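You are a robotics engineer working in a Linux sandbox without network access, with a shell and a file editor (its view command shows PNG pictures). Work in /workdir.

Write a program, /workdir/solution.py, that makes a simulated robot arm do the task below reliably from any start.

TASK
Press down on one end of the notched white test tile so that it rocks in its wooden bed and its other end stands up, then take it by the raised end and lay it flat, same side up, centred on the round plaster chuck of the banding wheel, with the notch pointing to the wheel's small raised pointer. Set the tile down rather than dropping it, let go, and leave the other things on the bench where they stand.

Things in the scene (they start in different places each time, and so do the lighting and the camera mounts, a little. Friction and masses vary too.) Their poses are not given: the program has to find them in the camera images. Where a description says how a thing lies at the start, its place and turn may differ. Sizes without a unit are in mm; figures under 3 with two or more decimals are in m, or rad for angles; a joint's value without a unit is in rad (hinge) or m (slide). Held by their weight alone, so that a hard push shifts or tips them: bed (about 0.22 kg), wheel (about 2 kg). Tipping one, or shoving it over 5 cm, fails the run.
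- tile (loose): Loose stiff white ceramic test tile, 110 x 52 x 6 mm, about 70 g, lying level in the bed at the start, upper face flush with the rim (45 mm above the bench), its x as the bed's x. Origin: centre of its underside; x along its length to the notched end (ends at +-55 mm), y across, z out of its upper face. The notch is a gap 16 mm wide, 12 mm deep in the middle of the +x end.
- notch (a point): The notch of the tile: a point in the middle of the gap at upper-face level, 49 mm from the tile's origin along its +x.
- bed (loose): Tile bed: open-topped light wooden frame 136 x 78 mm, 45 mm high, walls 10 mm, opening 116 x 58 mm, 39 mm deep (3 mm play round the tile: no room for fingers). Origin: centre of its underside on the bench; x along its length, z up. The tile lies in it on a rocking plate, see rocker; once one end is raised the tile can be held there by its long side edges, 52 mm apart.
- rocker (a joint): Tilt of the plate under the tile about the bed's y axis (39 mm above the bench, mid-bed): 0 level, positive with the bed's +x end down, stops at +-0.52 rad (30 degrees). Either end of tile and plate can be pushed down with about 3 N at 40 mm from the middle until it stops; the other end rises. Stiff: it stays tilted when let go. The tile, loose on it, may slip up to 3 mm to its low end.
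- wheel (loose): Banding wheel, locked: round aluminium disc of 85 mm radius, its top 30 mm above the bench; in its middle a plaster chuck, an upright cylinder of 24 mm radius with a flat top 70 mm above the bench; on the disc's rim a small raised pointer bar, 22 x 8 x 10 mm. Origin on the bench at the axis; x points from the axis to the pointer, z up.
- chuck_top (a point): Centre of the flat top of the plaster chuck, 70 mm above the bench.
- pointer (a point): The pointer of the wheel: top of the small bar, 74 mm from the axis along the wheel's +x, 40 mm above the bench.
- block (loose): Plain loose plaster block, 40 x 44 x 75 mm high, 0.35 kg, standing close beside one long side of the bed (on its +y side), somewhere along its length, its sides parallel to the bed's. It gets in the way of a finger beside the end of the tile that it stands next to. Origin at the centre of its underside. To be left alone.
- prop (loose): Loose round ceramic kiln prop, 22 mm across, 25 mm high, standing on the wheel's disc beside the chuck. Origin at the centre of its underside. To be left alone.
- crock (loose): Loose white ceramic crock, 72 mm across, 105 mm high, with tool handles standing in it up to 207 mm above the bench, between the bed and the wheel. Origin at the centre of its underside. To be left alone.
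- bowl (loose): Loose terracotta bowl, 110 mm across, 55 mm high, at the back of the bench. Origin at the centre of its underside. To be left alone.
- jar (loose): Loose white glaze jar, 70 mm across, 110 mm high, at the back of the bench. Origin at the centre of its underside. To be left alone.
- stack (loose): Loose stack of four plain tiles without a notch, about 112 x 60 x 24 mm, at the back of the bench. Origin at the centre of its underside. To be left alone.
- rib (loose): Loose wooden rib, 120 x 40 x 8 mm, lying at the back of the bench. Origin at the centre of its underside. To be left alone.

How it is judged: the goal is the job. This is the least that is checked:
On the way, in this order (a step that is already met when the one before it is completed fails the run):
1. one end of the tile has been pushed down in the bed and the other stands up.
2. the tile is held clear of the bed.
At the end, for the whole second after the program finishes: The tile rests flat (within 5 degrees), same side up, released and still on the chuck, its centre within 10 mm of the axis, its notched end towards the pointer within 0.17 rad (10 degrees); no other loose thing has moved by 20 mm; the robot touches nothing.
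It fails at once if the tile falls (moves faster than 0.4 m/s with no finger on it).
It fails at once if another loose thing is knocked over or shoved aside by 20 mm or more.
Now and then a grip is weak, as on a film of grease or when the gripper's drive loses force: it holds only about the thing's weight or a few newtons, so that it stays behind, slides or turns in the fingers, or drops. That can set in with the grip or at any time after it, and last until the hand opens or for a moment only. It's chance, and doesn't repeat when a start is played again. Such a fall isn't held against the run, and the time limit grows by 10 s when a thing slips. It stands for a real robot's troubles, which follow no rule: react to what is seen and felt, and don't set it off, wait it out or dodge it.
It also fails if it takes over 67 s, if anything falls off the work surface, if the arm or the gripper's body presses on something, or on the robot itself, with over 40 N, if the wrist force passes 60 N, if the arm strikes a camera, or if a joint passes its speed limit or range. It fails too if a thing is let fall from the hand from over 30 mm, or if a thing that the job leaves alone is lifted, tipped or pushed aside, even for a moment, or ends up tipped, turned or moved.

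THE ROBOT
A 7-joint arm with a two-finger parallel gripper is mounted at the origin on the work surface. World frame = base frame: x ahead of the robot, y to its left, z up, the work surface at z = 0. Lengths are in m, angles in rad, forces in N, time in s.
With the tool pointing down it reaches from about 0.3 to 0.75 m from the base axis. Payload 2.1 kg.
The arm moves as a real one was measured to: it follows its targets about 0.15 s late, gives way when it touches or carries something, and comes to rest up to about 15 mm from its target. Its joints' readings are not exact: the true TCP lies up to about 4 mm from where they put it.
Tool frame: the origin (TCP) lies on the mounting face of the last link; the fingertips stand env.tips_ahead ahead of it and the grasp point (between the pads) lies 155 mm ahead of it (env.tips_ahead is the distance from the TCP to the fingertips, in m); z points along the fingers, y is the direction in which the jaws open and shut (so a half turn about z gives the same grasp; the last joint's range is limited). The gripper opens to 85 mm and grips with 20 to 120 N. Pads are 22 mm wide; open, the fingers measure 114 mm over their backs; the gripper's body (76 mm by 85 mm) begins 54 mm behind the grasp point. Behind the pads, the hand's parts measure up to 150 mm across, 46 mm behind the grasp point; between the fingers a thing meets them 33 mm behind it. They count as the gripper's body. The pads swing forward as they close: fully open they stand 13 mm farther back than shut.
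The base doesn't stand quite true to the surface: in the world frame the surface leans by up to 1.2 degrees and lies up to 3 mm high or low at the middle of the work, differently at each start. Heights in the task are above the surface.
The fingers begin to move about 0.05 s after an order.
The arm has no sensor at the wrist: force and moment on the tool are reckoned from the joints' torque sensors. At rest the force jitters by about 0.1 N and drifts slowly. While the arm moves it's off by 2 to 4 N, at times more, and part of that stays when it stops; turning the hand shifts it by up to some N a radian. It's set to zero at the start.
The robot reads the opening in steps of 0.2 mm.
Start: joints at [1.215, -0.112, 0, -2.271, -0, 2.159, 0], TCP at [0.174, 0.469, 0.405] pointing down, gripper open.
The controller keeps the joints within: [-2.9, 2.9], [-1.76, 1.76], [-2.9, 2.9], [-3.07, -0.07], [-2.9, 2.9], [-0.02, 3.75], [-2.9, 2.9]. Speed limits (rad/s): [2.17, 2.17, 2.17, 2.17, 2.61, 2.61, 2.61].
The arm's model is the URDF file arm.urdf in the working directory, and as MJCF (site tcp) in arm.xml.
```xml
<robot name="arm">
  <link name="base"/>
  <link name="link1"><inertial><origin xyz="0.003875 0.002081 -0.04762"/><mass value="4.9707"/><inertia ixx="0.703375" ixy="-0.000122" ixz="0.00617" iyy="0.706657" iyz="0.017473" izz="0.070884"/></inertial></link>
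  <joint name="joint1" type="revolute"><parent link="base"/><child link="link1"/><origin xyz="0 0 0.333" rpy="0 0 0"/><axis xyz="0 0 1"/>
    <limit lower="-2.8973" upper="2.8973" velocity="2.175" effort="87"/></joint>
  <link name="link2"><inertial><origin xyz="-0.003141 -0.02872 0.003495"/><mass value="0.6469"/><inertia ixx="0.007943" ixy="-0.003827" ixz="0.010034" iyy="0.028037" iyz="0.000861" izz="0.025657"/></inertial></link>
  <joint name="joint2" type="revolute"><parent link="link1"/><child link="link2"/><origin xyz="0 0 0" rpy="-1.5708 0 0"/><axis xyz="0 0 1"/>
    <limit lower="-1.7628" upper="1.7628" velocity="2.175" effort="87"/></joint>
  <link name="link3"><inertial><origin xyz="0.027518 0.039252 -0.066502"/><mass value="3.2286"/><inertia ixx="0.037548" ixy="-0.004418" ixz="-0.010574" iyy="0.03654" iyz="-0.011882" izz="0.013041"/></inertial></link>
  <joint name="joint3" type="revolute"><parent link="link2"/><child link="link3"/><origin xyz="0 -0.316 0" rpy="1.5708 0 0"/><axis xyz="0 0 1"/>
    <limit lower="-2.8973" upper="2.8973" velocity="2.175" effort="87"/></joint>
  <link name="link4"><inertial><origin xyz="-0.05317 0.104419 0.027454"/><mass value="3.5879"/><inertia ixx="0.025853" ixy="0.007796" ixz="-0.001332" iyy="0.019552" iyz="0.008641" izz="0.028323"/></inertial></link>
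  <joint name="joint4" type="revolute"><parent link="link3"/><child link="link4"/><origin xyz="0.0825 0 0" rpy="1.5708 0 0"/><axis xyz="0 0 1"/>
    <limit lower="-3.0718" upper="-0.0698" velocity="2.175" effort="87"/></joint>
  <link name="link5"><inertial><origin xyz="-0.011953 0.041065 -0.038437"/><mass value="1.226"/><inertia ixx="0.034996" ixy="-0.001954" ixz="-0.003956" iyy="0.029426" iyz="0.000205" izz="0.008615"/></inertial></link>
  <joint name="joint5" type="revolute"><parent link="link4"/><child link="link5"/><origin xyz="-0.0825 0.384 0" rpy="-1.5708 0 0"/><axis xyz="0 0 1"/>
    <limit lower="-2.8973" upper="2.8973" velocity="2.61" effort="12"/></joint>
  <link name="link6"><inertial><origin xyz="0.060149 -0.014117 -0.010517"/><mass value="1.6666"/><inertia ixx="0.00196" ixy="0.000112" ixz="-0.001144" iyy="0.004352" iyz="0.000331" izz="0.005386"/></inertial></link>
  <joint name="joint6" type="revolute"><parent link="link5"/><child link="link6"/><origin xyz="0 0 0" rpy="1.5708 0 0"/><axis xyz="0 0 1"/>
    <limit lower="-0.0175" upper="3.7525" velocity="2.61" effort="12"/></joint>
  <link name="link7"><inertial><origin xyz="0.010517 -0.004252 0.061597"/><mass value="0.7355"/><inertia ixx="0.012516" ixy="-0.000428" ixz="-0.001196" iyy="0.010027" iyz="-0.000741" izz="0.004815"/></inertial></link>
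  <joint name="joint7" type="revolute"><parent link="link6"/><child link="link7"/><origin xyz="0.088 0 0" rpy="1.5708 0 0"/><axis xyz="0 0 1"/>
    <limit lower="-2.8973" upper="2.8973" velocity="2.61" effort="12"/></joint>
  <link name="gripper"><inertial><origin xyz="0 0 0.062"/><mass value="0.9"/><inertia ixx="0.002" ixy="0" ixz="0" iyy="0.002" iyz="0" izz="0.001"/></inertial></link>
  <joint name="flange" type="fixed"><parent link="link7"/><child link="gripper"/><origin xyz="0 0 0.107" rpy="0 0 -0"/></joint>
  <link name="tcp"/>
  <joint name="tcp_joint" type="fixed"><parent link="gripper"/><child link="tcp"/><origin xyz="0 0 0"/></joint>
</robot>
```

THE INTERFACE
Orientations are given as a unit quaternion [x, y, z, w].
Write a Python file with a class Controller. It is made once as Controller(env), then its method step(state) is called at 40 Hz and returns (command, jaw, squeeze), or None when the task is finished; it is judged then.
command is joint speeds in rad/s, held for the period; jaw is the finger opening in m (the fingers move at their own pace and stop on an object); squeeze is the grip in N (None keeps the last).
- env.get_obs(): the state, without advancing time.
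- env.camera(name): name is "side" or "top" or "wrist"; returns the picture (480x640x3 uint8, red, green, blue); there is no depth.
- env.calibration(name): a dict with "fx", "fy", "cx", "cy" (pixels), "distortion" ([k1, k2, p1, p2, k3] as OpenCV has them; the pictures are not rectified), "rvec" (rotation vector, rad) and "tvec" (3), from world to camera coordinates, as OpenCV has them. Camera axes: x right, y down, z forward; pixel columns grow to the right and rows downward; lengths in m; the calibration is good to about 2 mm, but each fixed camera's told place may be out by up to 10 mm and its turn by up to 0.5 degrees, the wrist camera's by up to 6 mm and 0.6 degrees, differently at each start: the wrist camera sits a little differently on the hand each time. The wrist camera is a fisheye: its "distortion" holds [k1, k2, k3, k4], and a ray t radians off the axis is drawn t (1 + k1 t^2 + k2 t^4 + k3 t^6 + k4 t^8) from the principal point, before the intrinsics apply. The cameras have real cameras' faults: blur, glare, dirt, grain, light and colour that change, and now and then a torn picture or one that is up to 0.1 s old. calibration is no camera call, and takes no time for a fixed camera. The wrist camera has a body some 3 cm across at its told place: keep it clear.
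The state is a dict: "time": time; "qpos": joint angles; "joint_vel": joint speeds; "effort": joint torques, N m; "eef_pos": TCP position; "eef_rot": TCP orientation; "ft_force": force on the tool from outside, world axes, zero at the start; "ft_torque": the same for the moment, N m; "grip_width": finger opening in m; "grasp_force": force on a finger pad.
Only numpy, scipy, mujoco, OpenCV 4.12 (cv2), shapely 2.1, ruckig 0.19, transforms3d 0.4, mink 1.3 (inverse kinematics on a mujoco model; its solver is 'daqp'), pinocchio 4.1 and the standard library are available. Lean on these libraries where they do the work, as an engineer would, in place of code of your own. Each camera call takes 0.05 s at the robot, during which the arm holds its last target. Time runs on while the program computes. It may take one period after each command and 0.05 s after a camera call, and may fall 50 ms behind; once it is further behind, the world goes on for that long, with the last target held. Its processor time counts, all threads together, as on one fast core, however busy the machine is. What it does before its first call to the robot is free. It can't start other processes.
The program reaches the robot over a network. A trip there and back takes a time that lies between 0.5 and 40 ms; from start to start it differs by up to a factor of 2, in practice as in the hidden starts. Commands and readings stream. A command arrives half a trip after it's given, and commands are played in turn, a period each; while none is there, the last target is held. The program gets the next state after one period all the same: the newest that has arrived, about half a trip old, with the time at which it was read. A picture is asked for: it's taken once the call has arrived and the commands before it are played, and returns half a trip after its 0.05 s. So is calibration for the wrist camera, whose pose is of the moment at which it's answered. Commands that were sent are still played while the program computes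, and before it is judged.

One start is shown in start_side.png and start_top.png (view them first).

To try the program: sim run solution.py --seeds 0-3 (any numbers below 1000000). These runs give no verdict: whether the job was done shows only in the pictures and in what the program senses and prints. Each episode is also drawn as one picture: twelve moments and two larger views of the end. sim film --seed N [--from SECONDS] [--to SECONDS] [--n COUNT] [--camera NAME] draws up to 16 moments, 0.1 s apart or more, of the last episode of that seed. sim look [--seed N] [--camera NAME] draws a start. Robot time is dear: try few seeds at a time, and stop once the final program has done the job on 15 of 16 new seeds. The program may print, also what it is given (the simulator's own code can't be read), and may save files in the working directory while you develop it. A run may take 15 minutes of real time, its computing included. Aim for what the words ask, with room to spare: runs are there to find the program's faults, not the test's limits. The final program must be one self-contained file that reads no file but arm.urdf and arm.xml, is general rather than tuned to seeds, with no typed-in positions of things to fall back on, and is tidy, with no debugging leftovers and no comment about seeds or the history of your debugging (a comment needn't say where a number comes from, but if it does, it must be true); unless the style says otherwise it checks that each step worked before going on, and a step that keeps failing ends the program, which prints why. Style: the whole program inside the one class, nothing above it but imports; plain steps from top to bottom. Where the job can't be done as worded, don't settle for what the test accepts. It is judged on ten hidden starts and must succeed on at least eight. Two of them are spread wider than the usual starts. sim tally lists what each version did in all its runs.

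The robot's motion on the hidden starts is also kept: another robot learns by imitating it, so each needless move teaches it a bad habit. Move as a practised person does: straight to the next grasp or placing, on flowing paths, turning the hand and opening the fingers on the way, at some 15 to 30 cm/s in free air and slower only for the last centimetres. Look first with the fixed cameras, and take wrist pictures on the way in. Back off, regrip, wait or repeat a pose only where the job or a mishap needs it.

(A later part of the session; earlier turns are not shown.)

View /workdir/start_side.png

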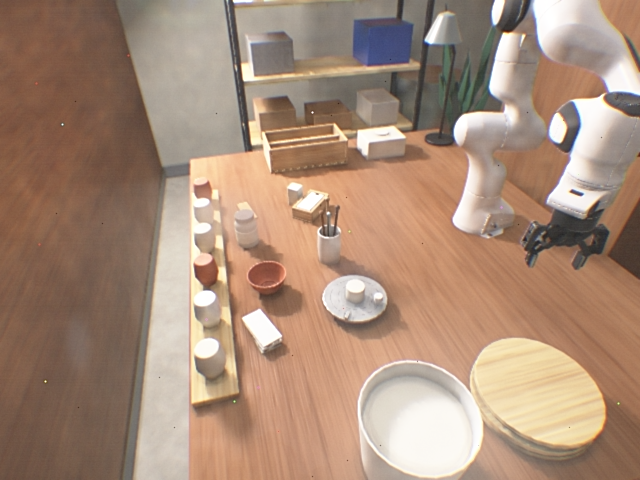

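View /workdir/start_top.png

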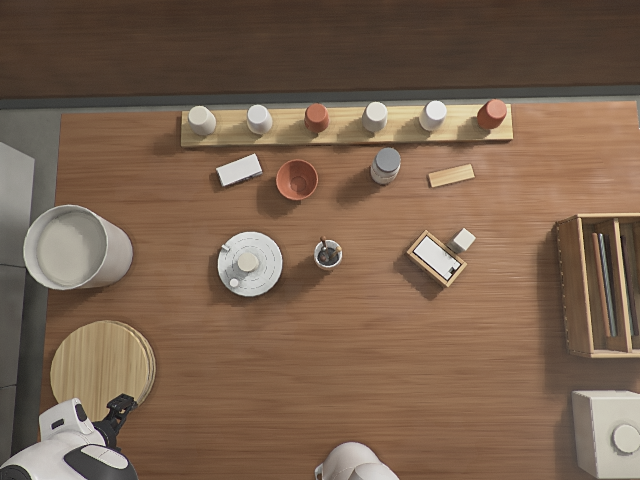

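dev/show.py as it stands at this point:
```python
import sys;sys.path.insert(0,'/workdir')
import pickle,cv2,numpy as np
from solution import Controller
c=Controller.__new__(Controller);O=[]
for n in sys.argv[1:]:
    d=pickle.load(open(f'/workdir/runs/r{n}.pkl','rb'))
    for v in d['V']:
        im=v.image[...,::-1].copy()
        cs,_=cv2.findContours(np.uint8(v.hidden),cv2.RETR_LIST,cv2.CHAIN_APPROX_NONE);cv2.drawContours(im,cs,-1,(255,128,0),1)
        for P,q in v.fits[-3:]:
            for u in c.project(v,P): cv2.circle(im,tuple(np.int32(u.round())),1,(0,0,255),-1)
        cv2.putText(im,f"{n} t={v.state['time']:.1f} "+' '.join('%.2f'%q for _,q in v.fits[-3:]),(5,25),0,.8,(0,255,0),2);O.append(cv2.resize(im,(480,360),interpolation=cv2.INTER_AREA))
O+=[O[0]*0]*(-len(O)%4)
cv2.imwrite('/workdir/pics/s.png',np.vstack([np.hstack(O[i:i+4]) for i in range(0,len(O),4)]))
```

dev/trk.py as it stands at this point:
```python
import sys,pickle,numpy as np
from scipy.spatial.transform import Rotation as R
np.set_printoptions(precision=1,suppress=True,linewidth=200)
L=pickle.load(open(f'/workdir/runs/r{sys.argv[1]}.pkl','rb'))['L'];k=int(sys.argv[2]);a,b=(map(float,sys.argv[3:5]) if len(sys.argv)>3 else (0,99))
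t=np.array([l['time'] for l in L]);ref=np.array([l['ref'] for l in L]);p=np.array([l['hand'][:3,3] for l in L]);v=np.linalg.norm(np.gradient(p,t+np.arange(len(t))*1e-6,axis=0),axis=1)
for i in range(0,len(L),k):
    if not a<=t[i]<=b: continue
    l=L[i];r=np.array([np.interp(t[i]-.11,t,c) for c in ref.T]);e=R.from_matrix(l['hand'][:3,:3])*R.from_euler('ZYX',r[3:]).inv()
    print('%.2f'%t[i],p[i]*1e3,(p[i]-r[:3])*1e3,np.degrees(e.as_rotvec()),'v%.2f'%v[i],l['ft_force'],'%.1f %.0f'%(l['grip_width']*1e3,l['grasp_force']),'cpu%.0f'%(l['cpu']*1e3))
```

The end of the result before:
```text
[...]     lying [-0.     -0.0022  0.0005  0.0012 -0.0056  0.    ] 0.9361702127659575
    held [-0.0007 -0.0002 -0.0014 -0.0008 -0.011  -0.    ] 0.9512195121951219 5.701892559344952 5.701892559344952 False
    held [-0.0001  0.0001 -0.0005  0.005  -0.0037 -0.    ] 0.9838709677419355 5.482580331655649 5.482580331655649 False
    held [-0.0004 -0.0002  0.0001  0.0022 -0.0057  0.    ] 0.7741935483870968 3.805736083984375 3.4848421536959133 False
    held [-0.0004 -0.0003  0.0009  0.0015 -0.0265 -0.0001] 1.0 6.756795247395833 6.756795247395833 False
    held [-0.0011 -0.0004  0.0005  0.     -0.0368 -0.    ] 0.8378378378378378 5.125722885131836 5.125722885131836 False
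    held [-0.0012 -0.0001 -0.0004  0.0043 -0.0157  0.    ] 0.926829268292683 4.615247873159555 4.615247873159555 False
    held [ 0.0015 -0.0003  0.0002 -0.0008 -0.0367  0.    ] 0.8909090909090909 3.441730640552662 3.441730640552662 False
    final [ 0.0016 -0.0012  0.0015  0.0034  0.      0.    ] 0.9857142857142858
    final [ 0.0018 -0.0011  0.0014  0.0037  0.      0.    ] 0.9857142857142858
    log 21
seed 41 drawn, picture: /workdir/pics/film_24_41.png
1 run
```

```bash
cd /workdir && python dev/show.py 19 20; python dev/trk.py 19 4 9 15; python dev/trk.py 20 6 7.5 17; sim tally | tail -2
```

View /workdir/pics/s.png

```text
9.04 [476.3 302.4 121.2] [-0.  -0.7  1. ] [-0.1 -0.1  0.2] v0.00 [ 0.3  0.3 -1.4] 67.1 0 cpu0
9.14 [476.3 302.4 121.2] [-0.  -0.6  1.1] [-0.1 -0.1  0.2] v0.00 [ 0.3  0.2 -1.1] 67.1 0 cpu0
9.24 [475.8 302.  119.4] [-0.7 -0.6  1.7] [0.  0.  0.2] v0.05 [0.6 0.5 0.3] 67.1 0 cpu0
9.34 [474.7 301.  110.9] [-2.2 -0.6  1.6] [0.1 0.4 0.2] v0.13 [ 0.2 -0.5  0.4] 67.1 0 cpu0
9.44 [475.  301.1  96.2] [-2.1  0.1 -0.7] [0.3 0.5 0.2] v0.15 [ 0.6  0.4 -0.3] 67.1 0 cpu1
9.61 [476.4 302.   76.8] [-0.7  0.9 -3.3] [0.3 0.5 0.1] v0.08 [ 1.5  1.1 -2.1] 67.1 0 cpu2
9.71 [476.9 302.3  71. ] [-0.2  0.9 -1.4] [0.4 0.4 0.1] v0.04 [ 1.6  1.4 -0.9] 67.1 0 cpu1
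9.81 [477.1 302.4  67.2] [0.1 0.9 0.6] [0.4 0.4 0. ] v0.04 [ 1.5  1.3 -0.5] 67.1 0 cpu1
9.91 [477.2 302.4  63.5] [0.1 0.9 1.5] [0.4 0.4 0. ] v0.04 [ 1.1  1.4 -0.8] 67.1 0 cpu0
10.01 [477.1 302.4  59.3] [0.1 0.8 1.4] [0.4 0.4 0. ] v0.04 [ 1.2  1.4 -1.1] 67.1 0 cpu0
10.11 [477.1 302.4  55.3] [0.1 0.8 0.1] [ 0.3  0.4 -0. ] v0.03 [ 0.4  0.8 -1.6] 67.1 0 cpu0
10.21 [476.9 302.4  54.1] [-0.2  0.7 -0.6] [0.3 0.4 0. ] v0.00 [ 0.1  0.5 -1. ] 66.4 0 cpu0
10.31 [476.8 302.4  54.1] [-0.2  0.8 -0.6] [0.3 0.4 0. ] v0.00 [0.1 0.9 0.9] 52.7 1 cpu2
10.41 [477.1 302.7  54.6] [ 0.   1.  -0.1] [0.4 0.4 0. ] v0.00 [ 0.3  1.1 -1.1] 50.1 47 cpu0
10.51 [477.  302.7  54.7] [ 0.   1.1 -0.5] [0.4 0.4 0. ] v0.00 [ 0.4  1.  -0.9] 50.1 47 cpu1
10.61 [477.6 303.3  56.4] [ 0.6  1.6 -2.4] [0.5 0.3 0. ] v0.05 [ 1.1  1.1 -2.4] 51.5 12 cpu0
10.71 [478.1 304.1  63.8] [ 1.1  2.5 -3.1] [0.6 0.1 0.1] v0.10 [ 0.6  1.4 -2. ] 49.7 46 cpu2
10.81 [478.  304.6  72.9] [ 1.   3.  -0.6] [0.6 0.  0.1] v0.07 [ 0.5  1.4 -1.4] 49.7 47 cpu0
10.91 [477.9 304.6  76.1] [0.9 3.  0.9] [0.6 0.  0.1] v0.00 [ 1.   1.6 -0.8] 49.7 47 cpu0
11.07 [477.  303.6  75.1] [-0.   2.  -0.1] [0.4 0.1 0.3] v0.00 [ 0.1  1.7 -1.5] 49.7 47 cpu0
11.18 [477.1 303.5  75.1] [ 0.   1.8 -0.1] [0.4 0.1 0.4] v0.00 [ 0.7  2.  -1.6] 49.7 47 cpu0
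11.28 [477.1 303.3  75. ] [0.1 1.7 0.1] [0.4 0.  0.4] v0.00 [ 0.6  2.  -1.6] 49.7 47 cpu0
11.38 [476.7 303.   74. ] [-0.3  1.3  1.2] [0.3 0.1 0.4] v0.03 [ 1.   1.9 -1.3] 49.7 47 cpu0
11.47 [475.3 302.1  69. ] [-1.7  0.1  1.4] [0.  0.3 0.4] v0.07 [ 0.5  0.8 -2.6] 49.7 47 cpu0
11.57 [474.8 301.5  62.1] [-2.1 -0.7  0.5] [-0.1  0.4  0.3] v0.07 [ 0.8  0.3 -2. ] 49.7 47 cpu0
11.68 [475.4 301.9  56.6] [-1.5 -0.5  0.3] [-0.1  0.2  0.3] v0.03 [-2.   0.1  7.2] 49.7 48 cpu0
11.78 [475.8 302.3  56.7] [-1.1 -0.2  2.3] [-0.1  0.1  0.3] v0.00 [-0.2  0.3 -0.4] 50.3 33 cpu0
11.88 [475.8 302.3  56.7] [0.2 0.2 0.4] [ 0. -0.  0.] v0.00 [-0.1  0.3 -1.7] 63.9 0 cpu0
11.97 [475.7 302.3  56.7] [0.2 0.2 0.3] [ 0. -0.  0.] v0.00 [ 0.   0.2 -1.4] 66.9 0 cpu0
12.07 [475.9 302.4  57.1] [ 0.4  0.2 -0.9] [ 0.  -0.1  0. ] v0.02 [ 0.1  0.1 -2.5] 67.1 0 cpu0
12.18 [476.1 302.5  62.5] [ 0.6  0.3 -2.8] [ 0.1 -0.1 -0. ] v0.10 [ 0.2  1.  -3.9] 67.1 0 cpu0
12.28 [475.7 302.1  77.4] [ 0.2 -0.  -2.9] [ 0.  -0.1 -0. ] v0.20 [ 1.   1.  -3.7] 67.1 0 cpu0
12.38 [475.2 301.6 100.3] [-0.4 -0.6  0.1] [ 0.  -0.1 -0. ] v0.24 [ 0.8  1.9 -1.6] 67.1 0 cpu0
12.47 [474.6 301.1 120.4] [-0.9 -1.1  4.3] [ 0.  -0.1 -0. ] v0.15 [0.3 1.2 0.6] 67.1 0 cpu0
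12.57 [474.  300.6 128.8] [-1.6 -1.5  4.6] [-0.  -0.1 -0.1] v0.03 [0.1 0.1 0.9] 67.1 0 cpu0
12.68 [473.6 300.4 128.5] [-1.9 -1.7  2.3] [-0.1 -0.1 -0.1] v0.01 [ 0.6  0.5 -0.3] 67.1 0 cpu1
12.93 [473.4 300.2 127.7] [-2.1 -1.9  1.4] [-0.1  0.  -0.1] v0.00 [ 0.4  0.6 -0.1] 67.1 0 cpu0
13.03 [473.4 300.2 127.7] [-2.1 -1.9  1.5] [-0.1  0.  -0.1] v0.00 [ 0.3  0.5 -0.1] 67.1 0 cpu0
13.12 [473.4 300.2 127.1] [-2.2 -1.7  2.3] [-0.2  0.1 -0. ] v0.02 [0.3 0.2 1.2] 67.1 0 cpu0
13.28 [475.5 301.1 112.9] [-0.5  0.5  2.3] [-0.2 -0.   0.2] v0.17 [-0.2  1.1  1.6] 67.1 0 cpu1
13.38 [476.2 300.1  94.4] [ 0.   0.  -2.7] [-0.2 -0.1  0.1] v0.17 [0.1 0.5 0. ] 67.1 0 cpu0
13.55 [476.8 300.3  74.9] [ 0.8  0.3 -4.6] [-0.2 -0.   0. ] v0.07 [ 1.4  1.3 -0.3] 67.1 0 cpu0
13.65 [477.1 300.5  69.8] [ 1.2  0.3 -1.5] [-0.2 -0.   0.1] v0.04 [ 1.4  1.9 -1. ] 67.1 0 cpu0
13.75 [477.1 300.5  66.4] [1.2 0.3 1.4] [-0.2 -0.   0.1] v0.03 [ 0.9  1.6 -1.5] 67.1 0 cpu0
13.85 [476.9 300.5  62.5] [1.1 0.2 2.4] [-0.2  0.   0.1] v0.04 [ 1.   1.2 -1.7] 67.1 0 cpu0
13.95 [476.8 300.4  57.8] [1.  0.1 1.9] [-0.2  0.1  0.2] v0.05 [ 1.1  1.  -1.6] 67.1 0 cpu1
14.05 [476.6 300.4  52.8] [0.9 0.  0.4] [-0.2  0.1  0.2] v0.04 [ 1.   1.  -1.9] 67.1 0 cpu0
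14.15 [476.4 300.2  50.3] [ 0.7 -0.1 -1.1] [-0.3  0.1  0.2] v0.01 [ 1.7  1.  -1.7] 67.1 0 cpu0
14.25 [476.4 300.2  50.3] [ 0.7 -0.1 -1.1] [-0.3  0.1  0.2] v0.00 [ 1.6  1.1 -2. ] 60.0 0 cpu0
14.35 [476.6 300.4  50.8] [ 0.9  0.  -0.6] [-0.2  0.1  0.2] v0.01 [ 1.7  1.1 -1. ] 50.4 47 cpu0
14.45 [476.7 300.4  50.9] [ 0.9  0.1 -0.6] [-0.2  0.1  0.2] v0.00 [ 1.6  1.2 -1.5] 50.4 47 cpu1
14.55 [476.9 300.5  51.4] [ 1.2  0.2 -1.6] [-0.2  0.   0.2] v0.02 [ 1.2  0.6 -3. ] 50.4 47 cpu0
14.65 [478.2 301.3  56.1] [ 2.4  1.  -3. ] [-0.  -0.2  0.2] v0.08 [ 1.8  0.4 -3.6] 50.4 47 cpu2
14.75 [478.4 301.4  66.4] [ 2.7  1.  -2.7] [-0.  -0.3  0.2] v0.12 [ 1.4  0.8 -3. ] 50.4 47 cpu1
14.92 [477.5 300.6  91.7] [ 1.8  0.3 -1.4] [-0.  -0.3  0.1] v0.17 [ 0.2 -0.3 -2.5] 50.4 47 cpu0
7.63 [ 633.3 -235.9   47.7] [-0.1  0.6  0.9] [ 0.1 -0.  -0.2] v0.02 [-1.4  0.3  1.8] 50.4 47 cpu0
7.78 [ 633.5 -236.    47.8] [-0.   0.6  0.6] [ 0.1 -0.1 -0.2] v0.00 [-0.4  0.   0.9] 51.9 5 cpu0
7.93 [ 634.1 -236.2   50.9] [ 0.7  0.3 -3.6] [ 0.  -0.2 -0.2] v0.06 [-0.2  0.2 -0.5] 51.9 4 cpu0
8.15 [ 635.4 -236.6   77. ] [ 1.9 -0.1 -3.1] [ 0.  -0.2 -0.2] v0.18 [-0.7  1.4 -1.8] 51.9 2 cpu0
8.30 [ 635.7 -236.7  104.9] [ 2.3 -0.2 -2. ] [ 0.1 -0.1 -0.2] v0.21 [-1.1  2.5 -0.2] 51.9 3 cpu0
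8.45 [ 634.4 -236.3  133.8] [ 2.9 -0.9  2.1] [-0.  -0.1 -0.1] v0.15 [0.2 0.7 0.6] 51.9 3 cpu0
8.67 [ 616.6 -227.8  156.1] [ 4.5 -3.4  0.4] [-0.2  0.   0.1] v0.17 [ 1.3 -0.1  0. ] 51.9 3 cpu1
8.82 [ 586.7 -210.8  166.3] [ 4.2 -3.2  0.2] [0.  0.2 0. ] v0.29 [ 0.1 -0.1  0.5] 51.9 3 cpu0
8.97 [ 548.5 -188.5  172.3] [ 0.6 -1.4  2.4] [ 0.  -0.1 -0.1] v0.29 [-0.5 -0.3  0.6] 51.9 3 cpu2
9.18 [ 501.8 -149.6  175. ] [-6.8  5.3  2.1] [ 0.5 -0.4 -0.3] v0.26 [-0.8  1.  -0.5] 51.9 2 cpu0
9.33 [ 492.3 -139.8  178.8] [-8.8  7.   5.2] [ 0.1 -0.8  0.1] v0.07 [-0.4  1.1  0.9] 51.9 2 cpu0
9.55 [ 498.4 -145.1  174.9] [-2.6  1.6  1.3] [ 0.2 -0.6 -0.3] v0.03 [0.2 0.5 0.4] 51.9 2 cpu0
9.75 [ 498.8 -145.2  173.5] [-2.2  1.5 -0.1] [ 0.2 -0.5 -0.3] v0.01 [-0.   0.6  0.7] 51.9 2 cpu2
9.90 [ 499.6 -146.   176.2] [-1.5  0.8 -1.4] [ 0.1 -0.3  0.1] v0.05 [-0.2  0.4 -1.4] 51.9 2 cpu1
10.05 [ 501.1 -146.8  188.8] [-0.  -0.1 -2.2] [-0.1  0.2  0.4] v0.11 [ 0.6  1.1 -0.4] 51.9 2 cpu2
10.20 [ 501.9 -146.1  201.6] [ 0.4 -1.4  0. ] [-0.2  0.4  0.4] v0.04 [0.4 0.4 1.4] 51.9 2 cpu0
10.35 [ 501.6 -138.8  198.6] [-1.6 -2.7  0.9] [-0.2  0.8  0.2] v0.12 [-0.2  0.1 -0.2] 51.9 2 cpu0
10.50 [ 504.3 -123.7  179.7] [-1.2  0.4  0.2] [-0.   0.7  0.2] v0.19 [ 0.7  1.4 -0. ] 51.9 2 cpu0
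10.65 [ 505.7 -118.1  151. ] [-0.8  1.3 -1.4] [-0.   0.5  0.1] v0.20 [ 1.   0.6 -1.3] 51.9 2 cpu1
10.80 [ 506.1 -119.6  126.3] [-0.4 -0.5 -2.4] [0.  0.4 0.1] v0.12 [-1.   1.  -1.3] 51.9 2 cpu1
10.95 [ 506.6 -119.5  112.3] [ 0.1 -0.4 -0. ] [0.1 0.2 0.1] v0.07 [-0.7  0.7 -0.4] 51.9 2 cpu0
11.10 [ 506.5 -118.7  102.5] [-0.   0.4  1.4] [0.1 0.1 0.1] v0.06 [-0.5  1.5  0.2] 51.9 2 cpu0
11.25 [ 506.4 -118.5   94.6] [-0.1  0.6  1.3] [0.1 0.1 0.1] v0.05 [-0.3  0.5  0.6] 51.9 2 cpu0
11.40 [ 506.6 -118.9   87.9] [0.2 0.3 0.8] [0.1 0.1 0. ] v0.04 [-0.5  0.7  1.6] 51.9 2 cpu2
11.55 [ 507.2 -119.5   82.8] [ 0.7 -0.4  1. ] [ 0.1 -0.  -0. ] v0.03 [-0.6  0.4  1.8] 51.9 2 cpu0
11.70 [ 507.1 -119.5   81.1] [ 0.6 -0.4  0.8] [ 0.1  0.  -0. ] v0.00 [-0.4  0.2  1.7] 51.9 2 cpu2
11.85 [ 506.9 -120.3   81.1] [1.  0.5 0.8] [ 0.1  0.  -0. ] v0.02 [-0.3  1.4  0.9] 51.9 2 cpu1
12.00 [ 502.9 -129.9   80. ] [1.  0.6 0.7] [-0.1 -0.  -0. ] v0.11 [-0.2  1.1  0.2] 51.9 2 cpu0
12.15 [ 495.3 -146.7   75.9] [-0.5 -1.   0.5] [-0.1  0.1 -0. ] v0.13 [-1.3  0.2  0.8] 51.9 2 cpu0
12.30 [ 488.3 -161.5   67.8] [-1.4 -0.8 -0. ] [ 0.   0.1 -0. ] v0.12 [-1.1 -0.5 -1. ] 51.9 2 cpu2
12.45 [ 483.  -173.5   57.4] [-1.6 -0.2 -0.4] [ 0.1  0.1 -0. ] v0.10 [-1.4 -0.2  0.2] 51.9 2 cpu1
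12.60 [ 479.1 -183.3   45.3] [-1.2  0.7 -0.1] [-0. -0. -0.] v0.11 [-0.1  0.   0.8] 51.9 2 cpu0
12.75 [ 476.6 -190.4   33.7] [-0.9  0.6 -0.2] [-0.1 -0.1 -0. ] v0.07 [-0.2  0.4  0.6] 51.9 2 cpu0
12.90 [ 475.6 -194.1   25.6] [-0.4  0.8  0.2] [-0.  -0.1 -0. ] v0.05 [-0.2 -0.   0.3] 51.9 2 cpu2
13.05 [ 474.8 -196.4   19.7] [-0.3  0.5  0.5] [ 0.  -0.  -0.1] v0.04 [-0.5  0.5  0.4] 51.9 2 cpu0
13.20 [ 474.3 -197.6   15. ] [-0.3  0.5  0.5] [ 0.  -0.  -0.2] v0.03 [0.  0.1 0.8] 51.9 2 cpu0
13.35 [ 474.  -198.5   10.5] [-0.2  0.6  0.3] [ 0.1 -0.  -0.2] v0.03 [-0.8  0.4  0. ] 51.9 2 cpu0
13.50 [ 474.  -199.5    5.9] [0.1 0.4 0.1] [ 0.   0.  -0.1] v0.03 [-0.2  1.6 -0.2] 51.9 2 cpu0
13.65 [ 473.9 -200.7    1.3] [ 0.2 -0.3 -0.1] [-0.1  0.1  0.1] v0.03 [-1.5  1.3 -0. ] 51.9 2 cpu0
13.80 [ 473.8 -201.4   -3.2] [ 0.2 -0.6 -0.1] [-0.1  0.1  0.2] v0.01 [-3.6  1.5 12.4] 51.9 9 cpu0
13.95 [ 474.5 -201.7   -3. ] [ 0.5 -0.2  0.2] [-0.  -0.1 -0. ] v0.00 [-0.7  0.6  0.1] 58.9 0 cpu0
14.10 [ 474.5 -201.7   -3. ] [ 0.5 -0.2  0. ] [-0.  -0.1 -0. ] v0.00 [-1.   0.7  0.1] 67.1 0 cpu2
14.25 [ 475.9 -202.3    0.4] [ 1.9 -0.8 -2.8] [-0.1 -0.3  0.1] v0.07 [-1.2  0.6 -1.3] 67.1 0 cpu0
14.40 [ 477.4 -203.1   22. ] [ 3.3 -1.6 -3.6] [-0.2 -0.4  0.2] v0.21 [ 0.8  1.4 -1.7] 67.1 0 cpu0
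14.55 [ 476.9 -202.6   55.2] [ 2.9 -1.2  1.9] [-0.1 -0.3  0.1] v0.18 [-0.4  1.   1.1] 67.1 0 cpu0
14.70 [ 474.8 -201.9   68.5] [ 0.8 -0.5  2.8] [-0.  -0.1  0.1] v0.01 [ 0.2  0.8 -0.4] 67.1 0 cpu2
14.85 [ 472.9 -201.    67. ] [-1.1  0.5  0.1] [0.1 0.1 0.1] v0.01 [-0.9  1.  -1.7] 67.1 0 cpu6
15.00 [ 472.8 -200.9   66.9] [-1.2  0.6 -0.1] [0.1 0.1 0.1] v0.00 [-0.2  0.8 -1.5] 77.2 0 cpu2
15.15 [ 473.6 -201.3   70.1] [-0.4  0.1 -3.1] [-0.  -0.   0.1] v0.07 [-0.1  0.7 -2.4] 85.0 0 cpu0
15.30 [ 474.3 -200.8   91.7] [ 0.3  0.7 -3.8] [-0.1 -0.1  0. ] v0.22 [ 0.3  1.2 -0.7] 85.0 0 cpu1
15.45 [ 474.2 -201.3  125. ] [-0.  -0.5  2.3] [-0.1 -0.1 -0. ] v0.18 [ 0.1 -0.6  1.9] 85.0 0 cpu1
15.60 [ 475.3 -195.4  142.7] [-1.8 -1.7  1.9] [-0.  -0.1 -0. ] v0.12 [-1.  -1.3  1.3] 85.0 0 cpu0
15.75 [ 483.1 -175.7  152.4] [-1.3 -0.8 -1. ] [ 0.  -0.1  0.1] v0.21 [-1.6 -1.1  1.1] 85.0 0 cpu0
15.90 [ 496.6 -143.5  159.3] [ 1.   2.9 -1.1] [-0.1 -0.2  0.2] v0.22 [0.3 2.7 0.6] 85.0 0 cpu0
16.05 [ 504.  -124.6  163.8] [1.1 3.2 0.4] [-0.2 -0.1 -0. ] v0.05 [-1.   1.4  1.6] 85.0 0 cpu0
16.20 [ 503.9 -125.5  163.8] [-0.9 -2.5  1.6] [-0.2 -0.1 -0.4] v0.04 [-1.6 -0.7  2.2] 85.0 0 cpu0
16.35 [ 502.5 -126.8  160.7] [-2.4 -3.9  0.6] [-0.1  0.3 -0.5] v0.02 [-1.2 -0.6  0.8] 85.0 0 cpu0
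16.50 [ 503.3 -123.6  160.6] [-1.6 -0.7  0.6] [-0.1  0.3 -0.2] v0.01 [-0.8 -0.3  0.5] 85.0 0 cpu0
version 11, dev/d.py: 3 runs, on seeds 26,41,58; peak wrist force 18 N, highest fall 37 mm, largest shift of a thing to be left alone 0 mm
The program as it stands hasn't run.
```

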